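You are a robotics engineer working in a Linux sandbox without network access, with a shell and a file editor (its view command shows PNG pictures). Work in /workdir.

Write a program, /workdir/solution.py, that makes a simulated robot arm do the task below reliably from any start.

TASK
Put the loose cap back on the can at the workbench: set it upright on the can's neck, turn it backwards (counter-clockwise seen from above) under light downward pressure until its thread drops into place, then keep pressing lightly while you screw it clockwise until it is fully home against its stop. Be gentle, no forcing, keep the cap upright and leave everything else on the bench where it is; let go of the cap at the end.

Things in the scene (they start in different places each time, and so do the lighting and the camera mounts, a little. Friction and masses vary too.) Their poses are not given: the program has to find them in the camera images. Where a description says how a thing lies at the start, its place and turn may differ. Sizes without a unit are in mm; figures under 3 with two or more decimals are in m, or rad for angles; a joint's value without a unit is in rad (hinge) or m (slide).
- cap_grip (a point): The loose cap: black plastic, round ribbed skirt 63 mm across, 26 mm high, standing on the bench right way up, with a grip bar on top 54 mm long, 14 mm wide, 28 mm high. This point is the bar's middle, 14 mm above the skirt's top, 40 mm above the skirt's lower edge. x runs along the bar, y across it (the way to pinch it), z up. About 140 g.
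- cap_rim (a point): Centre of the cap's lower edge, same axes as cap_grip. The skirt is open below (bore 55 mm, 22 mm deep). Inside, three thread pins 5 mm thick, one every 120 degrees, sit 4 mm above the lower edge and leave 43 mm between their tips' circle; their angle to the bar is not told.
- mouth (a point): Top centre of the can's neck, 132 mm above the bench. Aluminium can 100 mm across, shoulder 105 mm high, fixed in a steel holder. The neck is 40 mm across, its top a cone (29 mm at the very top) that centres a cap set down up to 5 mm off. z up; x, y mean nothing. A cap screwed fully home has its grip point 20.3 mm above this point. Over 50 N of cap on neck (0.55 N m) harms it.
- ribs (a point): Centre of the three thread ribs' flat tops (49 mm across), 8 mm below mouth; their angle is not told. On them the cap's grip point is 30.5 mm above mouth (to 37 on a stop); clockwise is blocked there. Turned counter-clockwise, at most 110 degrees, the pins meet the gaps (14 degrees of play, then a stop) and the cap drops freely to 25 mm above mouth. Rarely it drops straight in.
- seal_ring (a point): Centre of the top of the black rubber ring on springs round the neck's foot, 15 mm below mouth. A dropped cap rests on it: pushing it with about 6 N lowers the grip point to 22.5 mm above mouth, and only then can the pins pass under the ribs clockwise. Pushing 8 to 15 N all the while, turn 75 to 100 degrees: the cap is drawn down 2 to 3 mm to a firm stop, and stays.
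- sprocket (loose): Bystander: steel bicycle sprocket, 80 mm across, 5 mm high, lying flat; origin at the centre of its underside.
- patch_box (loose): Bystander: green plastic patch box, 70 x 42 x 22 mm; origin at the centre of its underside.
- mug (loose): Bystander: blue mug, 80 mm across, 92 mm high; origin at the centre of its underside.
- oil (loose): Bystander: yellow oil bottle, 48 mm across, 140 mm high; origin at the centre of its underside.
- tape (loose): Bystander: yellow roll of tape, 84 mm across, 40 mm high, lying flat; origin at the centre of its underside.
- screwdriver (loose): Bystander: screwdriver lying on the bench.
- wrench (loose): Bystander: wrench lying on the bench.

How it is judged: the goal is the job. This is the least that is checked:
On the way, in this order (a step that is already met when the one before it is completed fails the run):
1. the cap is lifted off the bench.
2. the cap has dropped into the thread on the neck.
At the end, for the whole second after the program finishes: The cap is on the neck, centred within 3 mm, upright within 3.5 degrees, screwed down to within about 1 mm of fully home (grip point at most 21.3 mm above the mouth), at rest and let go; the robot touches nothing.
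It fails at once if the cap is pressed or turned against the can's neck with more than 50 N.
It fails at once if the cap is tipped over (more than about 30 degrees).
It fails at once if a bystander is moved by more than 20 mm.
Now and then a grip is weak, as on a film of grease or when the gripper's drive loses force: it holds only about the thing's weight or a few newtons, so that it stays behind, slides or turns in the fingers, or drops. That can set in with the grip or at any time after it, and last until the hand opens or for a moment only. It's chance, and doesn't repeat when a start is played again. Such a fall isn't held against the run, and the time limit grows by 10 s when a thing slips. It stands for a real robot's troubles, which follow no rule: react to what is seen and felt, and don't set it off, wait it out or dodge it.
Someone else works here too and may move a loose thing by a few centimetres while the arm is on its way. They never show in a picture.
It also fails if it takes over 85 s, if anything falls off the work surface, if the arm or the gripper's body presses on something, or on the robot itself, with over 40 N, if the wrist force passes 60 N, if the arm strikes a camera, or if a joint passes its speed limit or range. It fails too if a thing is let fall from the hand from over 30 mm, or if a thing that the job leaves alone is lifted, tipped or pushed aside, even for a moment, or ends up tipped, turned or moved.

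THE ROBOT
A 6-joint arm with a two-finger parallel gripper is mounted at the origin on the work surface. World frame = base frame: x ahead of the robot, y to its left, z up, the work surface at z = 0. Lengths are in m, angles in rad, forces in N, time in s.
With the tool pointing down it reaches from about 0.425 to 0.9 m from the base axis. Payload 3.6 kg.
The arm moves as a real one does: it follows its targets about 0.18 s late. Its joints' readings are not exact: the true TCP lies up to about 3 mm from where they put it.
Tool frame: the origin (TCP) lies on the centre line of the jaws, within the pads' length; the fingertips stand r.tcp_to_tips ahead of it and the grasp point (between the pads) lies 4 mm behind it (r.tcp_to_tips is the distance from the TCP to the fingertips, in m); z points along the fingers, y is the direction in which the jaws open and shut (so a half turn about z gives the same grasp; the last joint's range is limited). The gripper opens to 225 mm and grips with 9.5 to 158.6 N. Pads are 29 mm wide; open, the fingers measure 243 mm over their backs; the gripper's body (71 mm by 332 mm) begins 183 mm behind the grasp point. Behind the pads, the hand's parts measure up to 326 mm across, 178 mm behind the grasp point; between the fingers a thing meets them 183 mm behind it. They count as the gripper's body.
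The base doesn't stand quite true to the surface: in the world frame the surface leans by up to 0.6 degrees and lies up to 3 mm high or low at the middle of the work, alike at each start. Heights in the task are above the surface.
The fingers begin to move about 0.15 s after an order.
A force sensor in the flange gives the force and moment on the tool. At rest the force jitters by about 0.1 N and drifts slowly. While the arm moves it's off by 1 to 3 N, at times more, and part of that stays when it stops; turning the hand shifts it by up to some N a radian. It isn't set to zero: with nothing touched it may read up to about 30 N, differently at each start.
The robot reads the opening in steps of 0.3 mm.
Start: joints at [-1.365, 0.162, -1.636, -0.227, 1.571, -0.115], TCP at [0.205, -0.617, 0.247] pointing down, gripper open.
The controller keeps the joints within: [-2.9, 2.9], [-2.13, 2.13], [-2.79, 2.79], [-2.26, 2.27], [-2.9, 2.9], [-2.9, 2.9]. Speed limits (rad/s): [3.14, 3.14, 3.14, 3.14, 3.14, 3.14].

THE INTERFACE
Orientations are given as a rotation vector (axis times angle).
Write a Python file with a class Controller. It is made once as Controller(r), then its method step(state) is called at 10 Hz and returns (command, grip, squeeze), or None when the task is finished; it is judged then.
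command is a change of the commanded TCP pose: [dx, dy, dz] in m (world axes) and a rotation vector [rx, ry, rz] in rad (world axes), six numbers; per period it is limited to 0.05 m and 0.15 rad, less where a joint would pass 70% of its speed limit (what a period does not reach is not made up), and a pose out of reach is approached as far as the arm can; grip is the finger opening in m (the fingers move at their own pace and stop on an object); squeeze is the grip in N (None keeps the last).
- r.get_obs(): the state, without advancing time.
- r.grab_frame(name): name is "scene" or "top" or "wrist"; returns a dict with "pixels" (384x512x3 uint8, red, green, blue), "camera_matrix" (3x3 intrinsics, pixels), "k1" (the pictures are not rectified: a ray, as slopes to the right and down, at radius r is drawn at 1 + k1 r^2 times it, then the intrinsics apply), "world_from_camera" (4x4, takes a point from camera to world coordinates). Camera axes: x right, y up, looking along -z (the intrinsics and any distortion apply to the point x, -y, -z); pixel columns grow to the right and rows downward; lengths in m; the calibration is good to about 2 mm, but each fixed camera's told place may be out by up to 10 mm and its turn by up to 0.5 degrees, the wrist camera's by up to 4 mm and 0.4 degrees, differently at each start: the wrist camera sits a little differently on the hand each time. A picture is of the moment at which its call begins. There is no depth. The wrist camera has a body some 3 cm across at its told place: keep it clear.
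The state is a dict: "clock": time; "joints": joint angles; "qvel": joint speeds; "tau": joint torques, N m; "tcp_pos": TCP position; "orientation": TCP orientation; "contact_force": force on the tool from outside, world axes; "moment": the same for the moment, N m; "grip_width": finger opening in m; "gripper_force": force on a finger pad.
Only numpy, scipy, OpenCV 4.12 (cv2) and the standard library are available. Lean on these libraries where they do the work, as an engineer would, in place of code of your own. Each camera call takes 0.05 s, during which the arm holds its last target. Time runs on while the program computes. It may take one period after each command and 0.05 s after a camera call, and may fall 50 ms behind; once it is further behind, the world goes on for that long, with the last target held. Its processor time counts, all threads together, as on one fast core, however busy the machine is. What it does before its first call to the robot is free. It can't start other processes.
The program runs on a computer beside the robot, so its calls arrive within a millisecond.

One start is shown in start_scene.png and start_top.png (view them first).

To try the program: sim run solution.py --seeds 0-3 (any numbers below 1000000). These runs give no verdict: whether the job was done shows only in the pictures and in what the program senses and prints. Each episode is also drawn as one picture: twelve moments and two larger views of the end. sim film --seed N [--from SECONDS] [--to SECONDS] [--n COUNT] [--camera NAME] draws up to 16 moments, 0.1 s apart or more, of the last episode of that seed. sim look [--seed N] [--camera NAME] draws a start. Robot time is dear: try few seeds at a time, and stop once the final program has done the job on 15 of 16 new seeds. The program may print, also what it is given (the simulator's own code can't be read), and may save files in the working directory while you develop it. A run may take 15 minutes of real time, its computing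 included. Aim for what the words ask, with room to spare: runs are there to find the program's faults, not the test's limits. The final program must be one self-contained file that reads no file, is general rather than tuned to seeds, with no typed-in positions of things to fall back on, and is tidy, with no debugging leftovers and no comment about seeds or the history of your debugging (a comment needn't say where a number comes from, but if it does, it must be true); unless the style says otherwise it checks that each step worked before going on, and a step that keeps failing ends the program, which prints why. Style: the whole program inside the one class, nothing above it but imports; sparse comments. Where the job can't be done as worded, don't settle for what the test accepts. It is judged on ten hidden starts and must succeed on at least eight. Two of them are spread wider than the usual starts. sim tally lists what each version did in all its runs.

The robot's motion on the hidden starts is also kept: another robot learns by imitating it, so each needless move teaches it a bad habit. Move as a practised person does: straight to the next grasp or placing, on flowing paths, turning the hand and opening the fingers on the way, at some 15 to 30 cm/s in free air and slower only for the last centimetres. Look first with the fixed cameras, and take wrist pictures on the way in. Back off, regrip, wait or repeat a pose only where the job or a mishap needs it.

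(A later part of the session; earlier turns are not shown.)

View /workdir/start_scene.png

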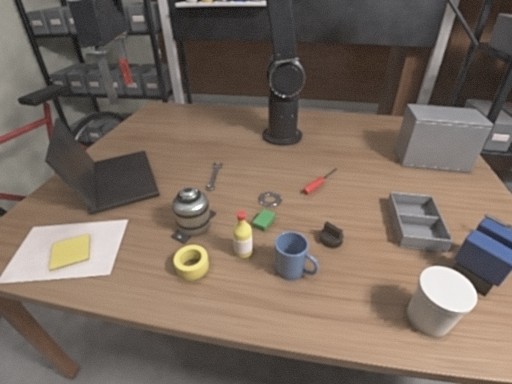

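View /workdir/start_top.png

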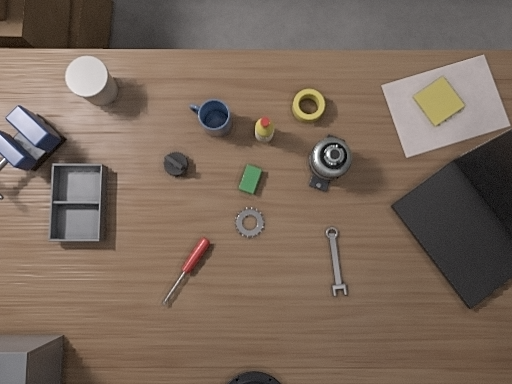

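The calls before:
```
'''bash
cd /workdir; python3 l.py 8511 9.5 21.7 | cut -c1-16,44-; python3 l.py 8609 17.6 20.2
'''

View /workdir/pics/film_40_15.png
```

```text
bear_down  9.50 0.3 | err  0.1 -0.3  2.6 yaw  -10.3 h 32.6 F  0.1 -0.7   1.2 M -0.08  0.01  0.029 w 14.7  0.1
bear_down  9.60 0.3 | err  0.1 -0.3  2.7 yaw  -10.3 h 31.9 F -0.2 -0.9   1.5 M -0.06  0.03  0.038 w 14.7  0.1
bear_down  9.70 0.3 | err  0.1 -0.3  2.7 yaw  -10.3 h 31.1 F  0.2 -0.8   1.2 M -0.09  0.01  0.013 w 14.7  0.1
bear_down  9.80 0.3 | err  0.1 -0.3  2.6 yaw  -10.3 h 30.2 F -0.1 -0.1   1.0 M -0.08  0.02  0.028 w 14.7  0.1
bear_down  9.90 0.3 | err  0.0 -0.3  2.6 yaw  -10.3 h 29.4 F  0.1 -0.7   1.4 M -0.07  0.01  0.020 w 14.7  0.1
bear_down 10.00 0.3 | err  0.0 -0.3  2.6 yaw  -10.3 h 28.6 F  0.3 -0.6   1.3 M -0.07  0.02  0.019 w 14.7  0.1
bear_down 10.10 0.3 | err  0.0 -0.3  2.6 yaw  -10.3 h 27.8 F -0.1 -0.4   1.3 M -0.08  0.01  0.037 w 14.7  0.1
bear_down 10.20 0.3 | err  0.1 -0.3  2.7 yaw  -10.3 h 27.1 F  0.0 -0.8   1.2 M -0.08  0.00  0.022 w 14.7  0.1
bear_down 10.30 0.3 | err  0.1 -0.3  2.7 yaw  -10.3 h 26.3 F -0.2 -0.5   1.0 M -0.08  0.02  0.020 w 14.7  0.1
bear_down 10.40 0.3 | err  0.1 -0.3  2.6 yaw  -10.3 h 25.4 F -0.2 -0.6   1.2 M -0.08  0.03  0.036 w 14.7  0.1
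bear_down 10.50 0.3 | err  0.0 -0.2  2.6 yaw  -10.3 h 24.6 F  0.4 -0.5   1.0 M -0.08  0.01  0.001 w 14.7  0.1
bear_down 10.60 0.3 | err  0.0 -0.3  2.6 yaw  -10.3 h 23.8 F  0.1 -0.1   0.9 M -0.07  0.02  0.007 w 14.7  0.1
bear_down 10.70 0.3 | err  0.0 -0.3  2.6 yaw  -10.3 h 23.0 F  0.3 -0.3   1.0 M -0.07  0.01  0.001 w 14.7  0.1
bear_down 10.80 0.3 | err  0.1 -0.3  1.5 yaw  -10.3 h 22.2 F -0.3  0.6   3.2 M  0.24  0.19  0.026 w 14.7  1.6
bear_down 10.90 0.3 | err  0.5 -0.5  1.4 yaw  -10.3 h 22.1 F -2.0  0.5   7.8 M  0.38  0.82  0.031 w 14.7  3.5
bear_down 11.00 0.3 | err  0.7 -0.6  1.4 yaw  -10.3 h 22.1 F -2.4  0.6   8.1 M  0.41  0.90  0.036 w 14.7  3.8
ease_off  11.10 0.3 | err  0.7 -0.6  0.7 yaw  -10.3 h 22.0 F -2.4  0.7   8.9 M  0.44  0.97  0.024 w 14.7  4.1
ease_off  11.20 0.3 | err  0.7 -0.6 -0.0 yaw  -10.3 h 22.0 F -2.4  0.9   9.3 M  0.45  0.95  0.032 w 14.7  4.3
ease_off  11.30 0.3 | err  0.7 -0.6 -0.6 yaw  -10.3 h 22.1 F -2.5  0.7   9.5 M  0.46  0.95  0.027 w 14.7  4.3
ease_off  11.40 0.3 | err  0.7 -0.6 -1.4 yaw  -10.3 h 22.0 F -2.5  0.7   9.4 M  0.45  0.96  0.039 w 14.7  4.3
ease_off  11.50 0.3 | err  0.7 -0.6 -2.1 yaw  -10.3 h 22.0 F -2.5  0.7   9.5 M  0.46  0.96  0.032 w 14.7  4.3
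ease_off  11.60 0.3 | err  0.7 -0.6 -2.8 yaw  -10.3 h 22.0 F -2.5  0.7   9.5 M  0.46  0.96  0.039 w 14.7  4.3
ease_off  11.70 0.3 | err  0.7 -0.6 -3.5 yaw  -10.3 h 22.0 F -2.7  0.8   9.5 M  0.46  0.96  0.033 w 14.7  4.3
ease_off  11.80 0.3 | err  0.5 -0.5 -4.3 yaw  -10.3 h 21.9 F  1.2  0.6  13.6 M  0.39 -0.44 -0.026 w 14.7  6.5
ease_off  11.90 0.3 | err  0.3 -0.4 -5.1 yaw  -10.3 h 21.8 F  3.7 -1.2  17.9 M -0.25 -1.34 -0.019 w 14.7  8.6
ease_off  12.00 0.3 | err  0.1 -0.3 -5.7 yaw  -10.3 h 21.9 F  3.1 -1.9  14.6 M -0.53 -1.17 -0.023 w 14.7  6.9
ease_off  12.10 0.3 | err -0.2 -0.2 -6.5 yaw  -10.3 h 21.8 F  3.2 -2.1  13.2 M -0.54 -1.13 -0.014 w 14.7  6.4
ease_off  12.20 0.3 | err -0.4 -0.1 -7.1 yaw  -10.3 h 21.9 F  3.0 -2.2  12.2 M -0.52 -1.10 -0.013 w 14.7  5.9
regrip    12.30 1.9 | err -0.6  0.0 -8.5 yaw  -10.3 h 22.0 F  2.8 -2.2  11.4 M -0.54 -1.00 -0.007 w 14.7  5.4
regrip    12.40 1.9 | err -0.9  0.2 -8.4 yaw  -10.3 h 22.1 F  2.6 -1.5   8.3 M -0.42 -0.94 -0.002 w 14.7  4.1
regrip    12.50 1.9 | err -1.7  0.6 -8.4 yaw  -10.6 h 22.1 F -0.0 -1.1   5.9 M -0.20 -0.16  0.041 w 17.5  2.8
close     12.60 1.9 | err -2.1  0.7 -8.3 yaw  -11.0 h 22.2 F  0.1 -0.5   4.4 M -0.18 -0.12 -0.000 w 27.4  2.1
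close     12.70 1.9 | err -2.6  1.0 -7.5 yaw  -11.4 h 23.0 F -0.2 -0.2  -0.7 M  0.00  0.01 -0.005 w 29.6  0.0
close     12.80 1.9 | err -1.7  0.6 -4.8 yaw  -11.6 h 25.7 F  0.2 -0.4  -0.1 M -0.01 -0.05 -0.014 w 27.1  0.0
close     12.90 1.9 | err -0.8  0.1 -2.4 yaw  -11.7 h 28.1 F  0.8 -0.9   0.4 M -0.01 -0.03  0.004 w 15.2  0.0
bear_down 13.00 1.9 | err -0.5  0.0 -0.4 yaw  -11.8 h 29.3 F  0.0 -0.5  -0.4 M -0.02 -0.02  0.004 w 13.9 11.0
bear_down 13.10 1.9 | err -0.3 -0.1  1.1 yaw  -11.8 h 30.0 F -0.1 -0.0  -0.4 M -0.03 -0.02  0.002 w 13.9 11.0
bear_down 13.20 1.9 | err -0.3 -0.1  2.0 yaw  -11.8 h 30.1 F  0.0 -0.2   0.1 M  0.02  0.04  0.009 w 13.9 11.0
bear_down 13.30 1.9 | err -0.3 -0.1  2.8 yaw  -11.8 h 30.1 F -0.0 -0.3   0.1 M  0.01  0.05  0.010 w 13.9 11.0
bear_down 13.40 1.9 | err -0.3 -0.1  3.6 yaw  -11.8 h 30.1 F -0.2 -0.4   0.1 M  0.03  0.04  0.015 w 13.9 11.0
bear_down 13.50 1.9 | err  0.3 -0.4  4.8 yaw  -11.8 h 30.5 F  0.0 -0.0  -0.4 M  0.00  0.02  0.010 w 13.9 11.0
bear_down 13.60 1.9 | err  1.8 -1.1  6.7 yaw  -11.8 h 31.6 F -0.2 -0.2  -0.2 M  0.04  0.07  0.012 w 13.9 11.0
bear_down 13.70 1.9 | err  2.3 -1.3  7.5 yaw  -11.8 h 31.6 F -0.5 -0.5   1.2 M -0.01  0.08  0.001 w 13.9 11.0
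bear_down 13.80 1.9 | err  1.8 -1.1  6.2 yaw  -11.9 h 30.6 F -0.8 -0.4   2.8 M -0.12  0.13  0.026 w 13.9 11.0
bear_down 13.90 1.9 | err  1.2 -0.8  5.0 yaw  -11.9 h 28.5 F  0.3 -0.4   1.4 M -0.14  0.02  0.013 w 13.9 11.0
bear_down 14.00 1.9 | err  0.7 -0.6  4.0 yaw  -11.9 h 26.8 F  0.2 -0.9   1.3 M -0.14  0.01 -0.010 w 13.9 11.0
bear_down 14.10 1.9 | err  0.4 -0.4  2.6 yaw  -11.9 h 25.5 F  0.1 -1.6   1.7 M -0.15  0.02  0.013 w 13.9 11.0
bear_down 14.20 1.9 | err  0.2 -0.4  1.7 yaw  -11.9 h 24.3 F  0.3 -1.5   1.6 M -0.14  0.00 -0.007 w 13.9 11.0
bear_down 14.30 1.9 | err  0.1 -0.3  1.3 yaw  -11.9 h 23.7 F  0.4 -0.8   1.7 M -0.12  0.01  0.016 w 13.9 11.0
bear_down 14.40 1.9 | err  0.1 -0.3  1.3 yaw  -11.9 h 23.4 F -0.0 -1.0   1.9 M -0.14  0.03  0.010 w 13.9 11.0
bear_down 14.50 1.9 | err  0.1 -0.3  1.2 yaw  -11.9 h 23.1 F  0.1 -0.7   1.8 M -0.13 -0.00  0.009 w 13.9 11.0
bear_down 14.60 1.9 | err  0.1 -0.3  1.2 yaw  -11.9 h 22.8 F  0.2 -0.7   1.8 M -0.15  0.01 -0.010 w 13.9 11.0
bear_down 14.70 1.9 | err  0.0 -0.3  1.2 yaw  -11.9 h 22.6 F -0.2 -0.9   1.6 M -0.16  0.00  0.011 w 13.9 11.0
bear_down 14.80 1.9 | err  0.0 -0.3  1.2 yaw  -11.9 h 22.3 F -0.2 -0.7   1.7 M -0.14  0.02  0.007 w 13.9 11.0
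bear_down 14.90 1.9 | err  0.2 -0.3  1.3 yaw  -11.9 h 22.2 F -0.7 -0.6   3.7 M  0.04  0.25  0.003 w 13.9 12.6
bear_down 15.00 1.9 | err  0.2 -0.4  1.3 yaw  -11.9 h 22.1 F -1.1 -0.1   5.5 M  0.17  0.39  0.018 w 13.9 13.5
bear_down 15.10 1.9 | err  0.4 -0.4  1.3 yaw  -11.9 h 22.1 F -1.2  0.1   6.8 M  0.32  0.38  0.029 w 13.9 14.0
bear_down 15.20 1.9 | err  0.5 -0.4  1.4 yaw  -11.9 h 22.1 F -1.2  0.2   7.4 M  0.40  0.38  0.023 w 13.9 14.3
bear_down 15.30 1.9 | err  0.5 -0.5  1.5 yaw  -11.9 h 22.0 F -1.2  0.5   7.5 M  0.47  0.37  0.006 w 13.9 14.6
bear_down 15.40 1.9 | err  0.6 -0.6  1.5 yaw  -11.9 h 22.0 F -0.9  0.4   8.2 M  0.53  0.36  0.036 w 13.9 14.8
bear_down 15.50 1.9 | err  0.7 -0.6  1.6 yaw  -11.9 h 22.0 F -1.3  0.8   8.5 M  0.57  0.36  0.013 w 13.9 15.0
ease_off  15.60 1.9 | err  0.7 -0.6  0.9 yaw  -11.9 h 22.0 F -1.0  0.8   9.1 M  0.61  0.35  0.018 w 13.9 15.3
ease_off  15.70 1.9 | err  0.8 -0.6  0.2 yaw  -11.9 h 22.0 F -1.0  0.9   9.2 M  0.62  0.38  0.001 w 13.9 15.3
ease_off  15.80 1.9 | err  0.7 -0.6 -0.5 yaw  -11.9 h 22.0 F -0.9  0.8   9.3 M  0.62  0.35  0.014 w 13.9 15.3
ease_off  15.90 1.9 | err  0.7 -0.6 -1.2 yaw  -11.9 h 22.0 F -1.0  1.0   9.1 M  0.62  0.37  0.035 w 13.9 15.3
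ease_off  16.00 1.9 | err  0.7 -0.6 -1.9 yaw  -11.9 h 22.0 F -1.0  0.9   9.3 M  0.62  0.34  0.027 w 13.9 15.3
ease_off  16.10 1.9 | err  0.7 -0.6 -2.6 yaw  -11.9 h 22.0 F -1.2  0.8   9.2 M  0.63  0.35  0.027 w 13.9 15.3
ease_off  16.20 1.9 | err  0.7 -0.6 -3.3 yaw  -11.9 h 22.0 F -1.1  1.0   9.2 M  0.62  0.36  0.012 w 13.9 15.3
ease_off  16.30 1.9 | err  0.5 -0.5 -4.1 yaw  -11.9 h 21.9 F  1.6 -0.8  15.1 M  0.00 -0.48 -0.009 w 13.9 18.0
ease_off  16.40 1.9 | err  0.3 -0.5 -4.9 yaw  -11.9 h 21.8 F  0.1 -1.9  19.3 M -0.39 -0.29  0.004 w 13.9 20.8
ease_off  16.50 1.9 | err -0.0 -0.4 -5.7 yaw  -11.9 h 21.7 F  1.5 -0.5  18.1 M  0.18 -0.56  0.024 w 13.9 18.0
ease_off  16.60 1.9 | err -0.3 -0.4 -6.3 yaw  -11.9 h 21.8 F  1.5 -1.1  16.3 M  0.09 -0.52  0.010 w 13.9 17.4
ease_off  16.70 1.9 | err -0.6 -0.3 -7.0 yaw  -11.9 h 21.8 F  1.6 -1.2  15.1 M -0.08 -0.50  0.008 w 13.9 17.3
regrip    16.80 1.9 | err -0.8 -0.3 -8.7 yaw  -11.9 h 21.8 F  1.3 -1.7  13.2 M -0.26 -0.49  0.016 w 13.9 17.3
regrip    16.90 1.9 | err -1.1 -0.2 -8.6 yaw  -11.9 h 21.9 F  1.1 -2.1  11.8 M -0.44 -0.46 -0.005 w 13.9 16.6
regrip    17.00 1.9 | err -1.9  0.2 -8.5 yaw  -11.9 h 22.0 F -0.2 -1.8   7.1 M -0.48 -0.10 -0.000 w 16.9  3.2
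close     17.10 1.9 | err -2.3  0.4 -8.4 yaw  -11.9 h 22.1 F  0.3 -0.8   5.8 M -0.13 -0.08 -0.006 w 27.1  2.5
close     17.20 1.9 | err -2.5  0.5 -8.4 yaw  -11.9 h 22.1 F  0.8 -0.5   4.5 M -0.09 -0.22  0.006 w 29.6  2.0
close     17.30 1.9 | err -2.8  0.6 -7.4 yaw  -11.9 h 23.1 F -0.4 -0.3  -0.6 M  0.01  0.00 -0.008 w 27.1  0.0
close     17.40 1.9 | err -1.9  0.1 -4.7 yaw  -11.9 h 25.8 F  0.0 -0.5   0.4 M  0.13  0.01  0.011 w 15.2  0.6
bear_down 17.50 1.9 | err -1.1 -0.2 -1.7 yaw  -11.9 h 28.0 F  0.2  0.2  -1.0 M  0.02 -0.03 -0.013 w 13.9 11.0
bear_down 17.60 1.9 | err -0.6 -0.4  0.5 yaw  -12.0 h 29.4 F -0.3  0.3  -0.6 M -0.04 -0.02 -0.016 w 13.9 11.0
bear_down 17.70 1.9 | err -0.5 -0.5  1.6 yaw  -11.9 h 29.7 F  0.1 -0.4  -0.9 M -0.02 -0.00  0.018 w 13.9 11.0
bear_down 17.80 1.9 | err -0.5 -0.5  2.4 yaw  -12.0 h 29.7 F -0.2 -0.4  -0.7 M -0.03 -0.04  0.006 w 13.9 11.0
bear_down 17.90 1.9 | err -0.5 -0.5  3.2 yaw  -12.0 h 29.7 F  0.0 -0.3  -0.8 M -0.00 -0.01 -0.005 w 13.9 11.0
bear_down 18.00 1.9 | err -0.2 -0.6  4.2 yaw  -12.0 h 29.9 F -0.8 -0.5  -1.2 M  0.16  0.28 -0.006 w 13.9 11.0
bear_down 18.10 1.9 | err  0.9 -1.3  5.6 yaw  -11.9 h 30.5 F -3.7  4.4  -1.6 M  1.68  1.43 -0.023 w 13.9 11.0
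bear_down 18.20 1.9 | err  2.1 -1.9  7.0 yaw  -12.0 h 31.1 F -2.5  3.3   0.4 M  1.45  1.10  0.006 w 13.9 11.0
bear_down 18.30 1.9 | err  2.2 -2.1  7.4 yaw  -12.0 h 30.7 F -2.6  1.8  -0.0 M  1.00  0.80  0.004 w 13.9 11.0
bear_down 18.40 1.9 | err  1.8 -1.9  7.1 yaw  -11.9 h 29.6 F -0.8  0.4  -0.6 M  0.28  0.25 -0.002 w 13.9 11.0
bear_down 18.50 1.9 | err  1.4 -1.7  6.4 yaw  -12.0 h 28.1 F  0.4 -0.2  -0.3 M  0.02 -0.01 -0.015 w 13.9 11.0
bear_down 18.60 1.9 | err  0.9 -1.5  3.9 yaw  -12.0 h 26.1 F -1.7 -1.1   7.0 M  0.07  0.52  0.021 w 13.9 11.0
ease_off  18.70 1.9 | err  1.3 -1.7  2.8 yaw  -11.9 h 25.7 F -3.7  0.6  12.3 M  0.55  1.32  0.009 w 14.1 11.0
ease_off  18.80 1.9 | err  1.4 -1.7  2.0 yaw  -12.0 h 25.6 F -3.1  0.7  10.9 M  0.62  0.97  0.010 w 14.1 11.0
ease_off  18.90 1.9 | err  1.4 -1.8  1.4 yaw  -12.0 h 25.7 F -2.7  0.6  10.9 M  0.59  0.89  0.003 w 14.1 11.0
ease_off  19.00 1.9 | err  1.4 -1.8  0.6 yaw  -12.0 h 25.7 F -2.8  0.8  10.9 M  0.58  0.88 -0.006 w 14.1 11.0
ease_off  19.10 1.9 | err  1.4 -1.7 -0.1 yaw  -12.0 h 25.6 F -2.7  0.6  10.8 M  0.57  0.88  0.016 w 14.1 11.0
ease_off  19.20 1.9 | err  1.4 -1.7 -0.7 yaw  -12.0 h 25.7 F -2.5  0.6  10.9 M  0.61  0.89 -0.005 w 14.1 11.0
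ease_off  19.30 1.9 | err  1.4 -1.7 -1.4 yaw  -12.0 h 25.7 F -2.9  0.8  10.8 M  0.61  0.88  0.006 w 14.1 11.0
ease_off  19.40 1.9 | err  1.0 -1.6 -2.3 yaw  -12.0 h 25.5 F -0.4 -2.2  13.9 M -0.47  0.05 -0.051 w 14.1 11.0
ease_off  19.50 1.9 | err  0.6 -1.4 -3.3 yaw  -12.0 h 25.2 F  0.7 -3.3  17.2 M -0.85 -0.30 -0.050 w 14.1 11.0
ease_off  19.60 1.9 | err  0.4 -1.3 -4.0 yaw  -12.0 h 25.2 F  2.5 -2.6  13.5 M -0.58 -0.94 -0.050 w 14.1 11.0
ease_off  19.70 1.9 | err  0.2 -1.2 -4.7 yaw  -12.0 h 25.2 F  2.8 -2.3  12.3 M -0.48 -1.09 -0.026 w 13.9 11.0
ease_off  19.80 1.9 | err -0.0 -1.1 -5.3 yaw  -12.0 h 25.3 F  2.5 -1.7  11.3 M -0.34 -1.05 -0.018 w 13.9 11.0
regrip    19.90 2.0 | err -0.3 -0.9 -5.3 yaw  -12.0 h 25.3 F  2.4 -1.9  10.5 M -0.38 -1.00 -0.035 w 13.9 11.0
regrip    20.00 2.0 | err -0.5 -0.8 -5.2 yaw  -12.0 h 25.4 F  2.0 -1.7   9.9 M -0.35 -0.79 -0.031 w 13.9 11.0
regrip    20.10 2.0 | err -1.3 -0.5 -5.7 yaw  -12.0 h 24.9 F  0.4 -0.6   1.1 M -0.03  0.02 -0.001 w 16.9  0.0
regrip    20.20 2.0 | err -2.4  0.1 -6.2 yaw  -12.0 h 24.3 F -0.1 -0.3  -0.9 M  0.05  0.05 -0.003 w 27.1  0.0
close     20.30 2.0 | err -1.7 -0.3 -3.9 yaw  -12.0 h 26.6 F  0.7 -0.4   0.4 M -0.04 -0.05  0.014 w 29.6  0.0
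close     20.40 2.0 | err -0.9 -0.7 -1.9 yaw  -12.0 h 28.6 F  0.3  0.1   0.4 M -0.03 -0.03  0.005 w 29.9  0.0
close     20.50 2.0 | err -0.5 -0.8 -0.7 yaw  -12.0 h 29.8 F -0.1  0.3   0.4 M -0.02 -0.02 -0.017 w 27.1  0.0
close     20.60 2.0 | err -0.3 -0.8 -0.1 yaw  -12.0 h 30.4 F  0.0  0.1   0.0 M  0.04 -0.03  0.023 w 15.2  0.0
bear_down 20.70 2.0 | err -0.2 -0.5  0.9 yaw  -12.0 h 30.6 F -0.2 -0.1  -0.9 M -0.02 -0.01  0.019 w 13.9 11.0
bear_down 20.80 2.0 | err -0.2 -0.3  1.7 yaw  -12.0 h 30.6 F  0.0 -0.4  -1.1 M -0.03 -0.03  0.024 w 13.9 11.0
bear_down 20.90 2.0 | err -0.1 -0.2  2.6 yaw  -12.0 h 30.7 F -0.2 -0.1  -0.9 M -0.02 -0.02  0.025 w 13.9 11.0
bear_down 21.00 2.0 | err -0.1 -0.2  3.3 yaw  -12.0 h 30.6 F  0.0 -0.4  -1.0 M -0.03 -0.04 -0.003 w 13.9 11.0
bear_down 21.10 2.0 | err -0.1 -0.2  4.1 yaw  -12.0 h 30.6 F  0.1 -0.1  -0.9 M -0.03 -0.01  0.005 w 13.9 11.0
bear_down 21.20 2.0 | err  0.9 -0.7  5.5 yaw  -12.0 h 31.2 F -2.9  0.3  -0.4 M  0.37  1.16 -0.016 w 13.9 11.0
bear_down 21.30 2.0 | err  2.2 -1.2  6.1 yaw  -12.0 h 32.1 F -2.4  0.2   2.9 M  0.23  0.96  0.007 w 13.9 11.0
bear_down 21.40 2.0 | err  2.2 -1.3  5.8 yaw  -12.0 h 31.5 F -1.4 -0.3   1.8 M  0.17  0.60 -0.004 w 13.9 11.0
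bear_down 21.50 2.0 | err  1.5 -0.9  5.0 yaw  -12.0 h 30.5 F -1.3  0.0   2.4 M  0.09  0.21 -0.007 w 13.9 11.0
turn_back 21.60 0.5 | err  1.8 -1.1  4.1 yaw  -12.0 h 30.0 F -3.6  0.5  10.6 M  0.45  1.31  0.015 w 13.9 11.0
turn_back 21.70 7.7 | err  2.1 -1.2  4.0 yaw  -12.0 h 29.9 F -3.8  0.5  11.5 M  0.40  1.43  0.024 w 13.9 11.0
screw     17.65 cmd  432.5 -111.5 148.6   -4.1 | err  0.6 -0.6  1.8 yaw    0.3 h 20.4 F -1.2  1.8   8.7 M  0.49  0.31  0.098 w 13.9 11.0
screw     17.75 cmd  432.5 -111.5 148.4   -8.4 | err  0.6 -0.6  1.7 yaw   -0.3 h 20.1 F -1.8  0.3   9.3 M  0.02  0.45  0.307 w 13.9 11.0
screw     17.85 cmd  432.5 -111.5 148.1  -12.9 | err  0.7 -0.6  1.9 yaw   -2.3 h 19.9 F -2.0 -0.6   8.6 M -0.27  0.47  0.332 w 13.9 11.0
screw     17.95 cmd  432.5 -111.5 148.3  -17.5 | err  0.7 -0.7  1.5 yaw   -5.6 h 19.8 F -1.8 -1.3  10.2 M -0.27  0.50  0.296 w 13.9 11.0
screw     18.05 cmd  432.5 -111.5 147.9  -22.1 | err  0.8 -0.7  1.6 yaw   -9.6 h 19.6 F -0.9  0.4   9.7 M -0.32  0.46  0.316 w 13.9 11.0
screw     18.15 cmd  432.4 -111.5 147.8  -26.7 | err  0.8 -0.7  1.7 yaw  -14.0 h 19.5 F -0.7 -0.3   9.8 M -0.30  0.48  0.307 w 13.9 11.0
screw     18.25 cmd  432.4 -111.5 147.9  -31.3 | err  0.9 -0.7  1.5 yaw  -18.5 h 19.5 F -2.5 -0.6  11.1 M -0.21  0.53  0.322 w 13.9 11.0
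screw     18.35 cmd  432.4 -111.5 148.0  -35.9 | err  1.1 -0.8  1.5 yaw  -23.1 h 19.5 F -2.0 -0.5  12.3 M -0.19  0.54  0.325 w 13.9 11.0
screw     18.45 cmd  432.4 -111.5 147.9  -40.4 | err  1.1 -0.8  1.5 yaw  -27.7 h 19.4 F -0.8 -0.1  11.7 M -0.19  0.43  0.326 w 13.9 11.0
screw     18.55 cmd  432.4 -111.5 148.0  -45.0 | err  1.1 -0.7  1.5 yaw  -32.2 h 19.4 F -1.7 -0.5  12.4 M -0.15  0.42  0.295 w 13.9 11.0
screw     18.65 cmd  432.4 -111.5 148.0  -49.6 | err  1.1 -0.8  1.5 yaw  -36.8 h 19.5 F -0.2 -0.8  11.4 M -0.12  0.38  0.267 w 13.9 11.0
screw     18.75 cmd  432.4 -111.5 148.0  -54.2 | err  1.1 -0.7  1.5 yaw  -41.4 h 19.5 F -1.3  0.2  11.8 M -0.08  0.39  0.259 w 13.9 11.0
screw     18.85 cmd  432.4 -111.5 148.0  -58.8 | err  1.1 -0.8  1.5 yaw  -46.0 h 19.5 F -1.3 -0.1  11.8 M -0.20  0.52  0.248 w 13.9 11.0
screw     18.95 cmd  432.3 -111.6 148.0  -63.3 | err  1.1 -0.9  1.4 yaw  -50.6 h 19.4 F -3.0 -0.9  12.1 M -0.34  0.82  0.247 w 13.9 11.0
screw     19.05 cmd  432.3 -111.6 148.0  -67.0 | err  1.1 -1.0  1.5 yaw  -55.2 h 19.4 F -0.6 -1.8  11.2 M -0.70  0.81  0.243 w 13.9 11.0
screw     19.15 cmd  432.2 -111.8 148.0  -70.0 | err  1.1 -1.1  1.5 yaw  -59.6 h 19.5 F -1.3 -3.6  11.3 M -1.07  0.69  0.194 w 13.9 11.0
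screw     19.25 cmd  432.0 -111.9 148.0  -72.5 | err  1.2 -1.1  1.5 yaw  -63.7 h 19.4 F -2.5 -3.5  11.2 M -1.21  1.26  0.202 w 13.9 11.0
screw     19.35 cmd  431.8 -112.1 148.0  -74.8 | err  1.3 -1.1  1.4 yaw  -67.1 h 19.4 F -4.2 -3.7  12.7 M -1.39  1.49  0.161 w 13.9 11.0
screw     19.45 cmd  431.5 -112.4 148.1  -76.9 | err  1.5 -1.0  1.3 yaw  -70.1 h 19.4 F -5.2 -4.3  13.2 M -1.50  1.75  0.183 w 13.9 11.0
screw     19.55 cmd  431.2 -112.6 148.1  -78.8 | err  1.7 -0.9  1.3 yaw  -72.5 h 19.4 F -4.6 -4.2  12.9 M -1.52  2.05  0.151 w 13.9 11.0
screw     19.65 cmd  430.9 -112.9 148.3  -80.7 | err  1.9 -0.7  1.0 yaw  -74.8 h 19.3 F -4.4 -5.2  16.6 M -1.77  1.61  0.223 w 14.1 11.0
screw     19.75 cmd  430.9 -112.9 148.6  -78.3 | err  1.8 -0.7  0.6 yaw  -76.8 h 19.3 F -5.3 -6.2  19.0 M -1.95  1.99  0.256 w 14.1 11.1
let_go    19.85 cmd  430.9 -112.9 149.1  -78.4 | err  1.8 -0.7  0.1 yaw  -78.4 h 19.3 F -5.9 -5.8  18.8 M -1.82  2.17  0.249 w 14.4 11.2
let_go    19.95 cmd  430.9 -112.9 149.4  -78.4 | err  1.8 -0.7 -0.1 yaw  -78.5 h 19.3 F -6.2 -5.2  19.1 M -1.80  2.26  0.266 w 14.4 11.1
let_go    20.05 cmd  430.9 -112.9 156.4  -78.4 | err  1.5 -0.5 -7.5 yaw  -78.5 h 19.0 F  0.1 -1.2   1.4 M -0.17 -0.05 -0.057 w 17.2  0.0
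let_go    20.15 cmd  430.9 -112.9 170.4  -78.4 | err  0.7 -0.1 -22.1 yaw  -78.3 h 18.4 F  3.1 -0.8   1.9 M -0.14 -0.34 -0.061 w 28.8  0.0
```

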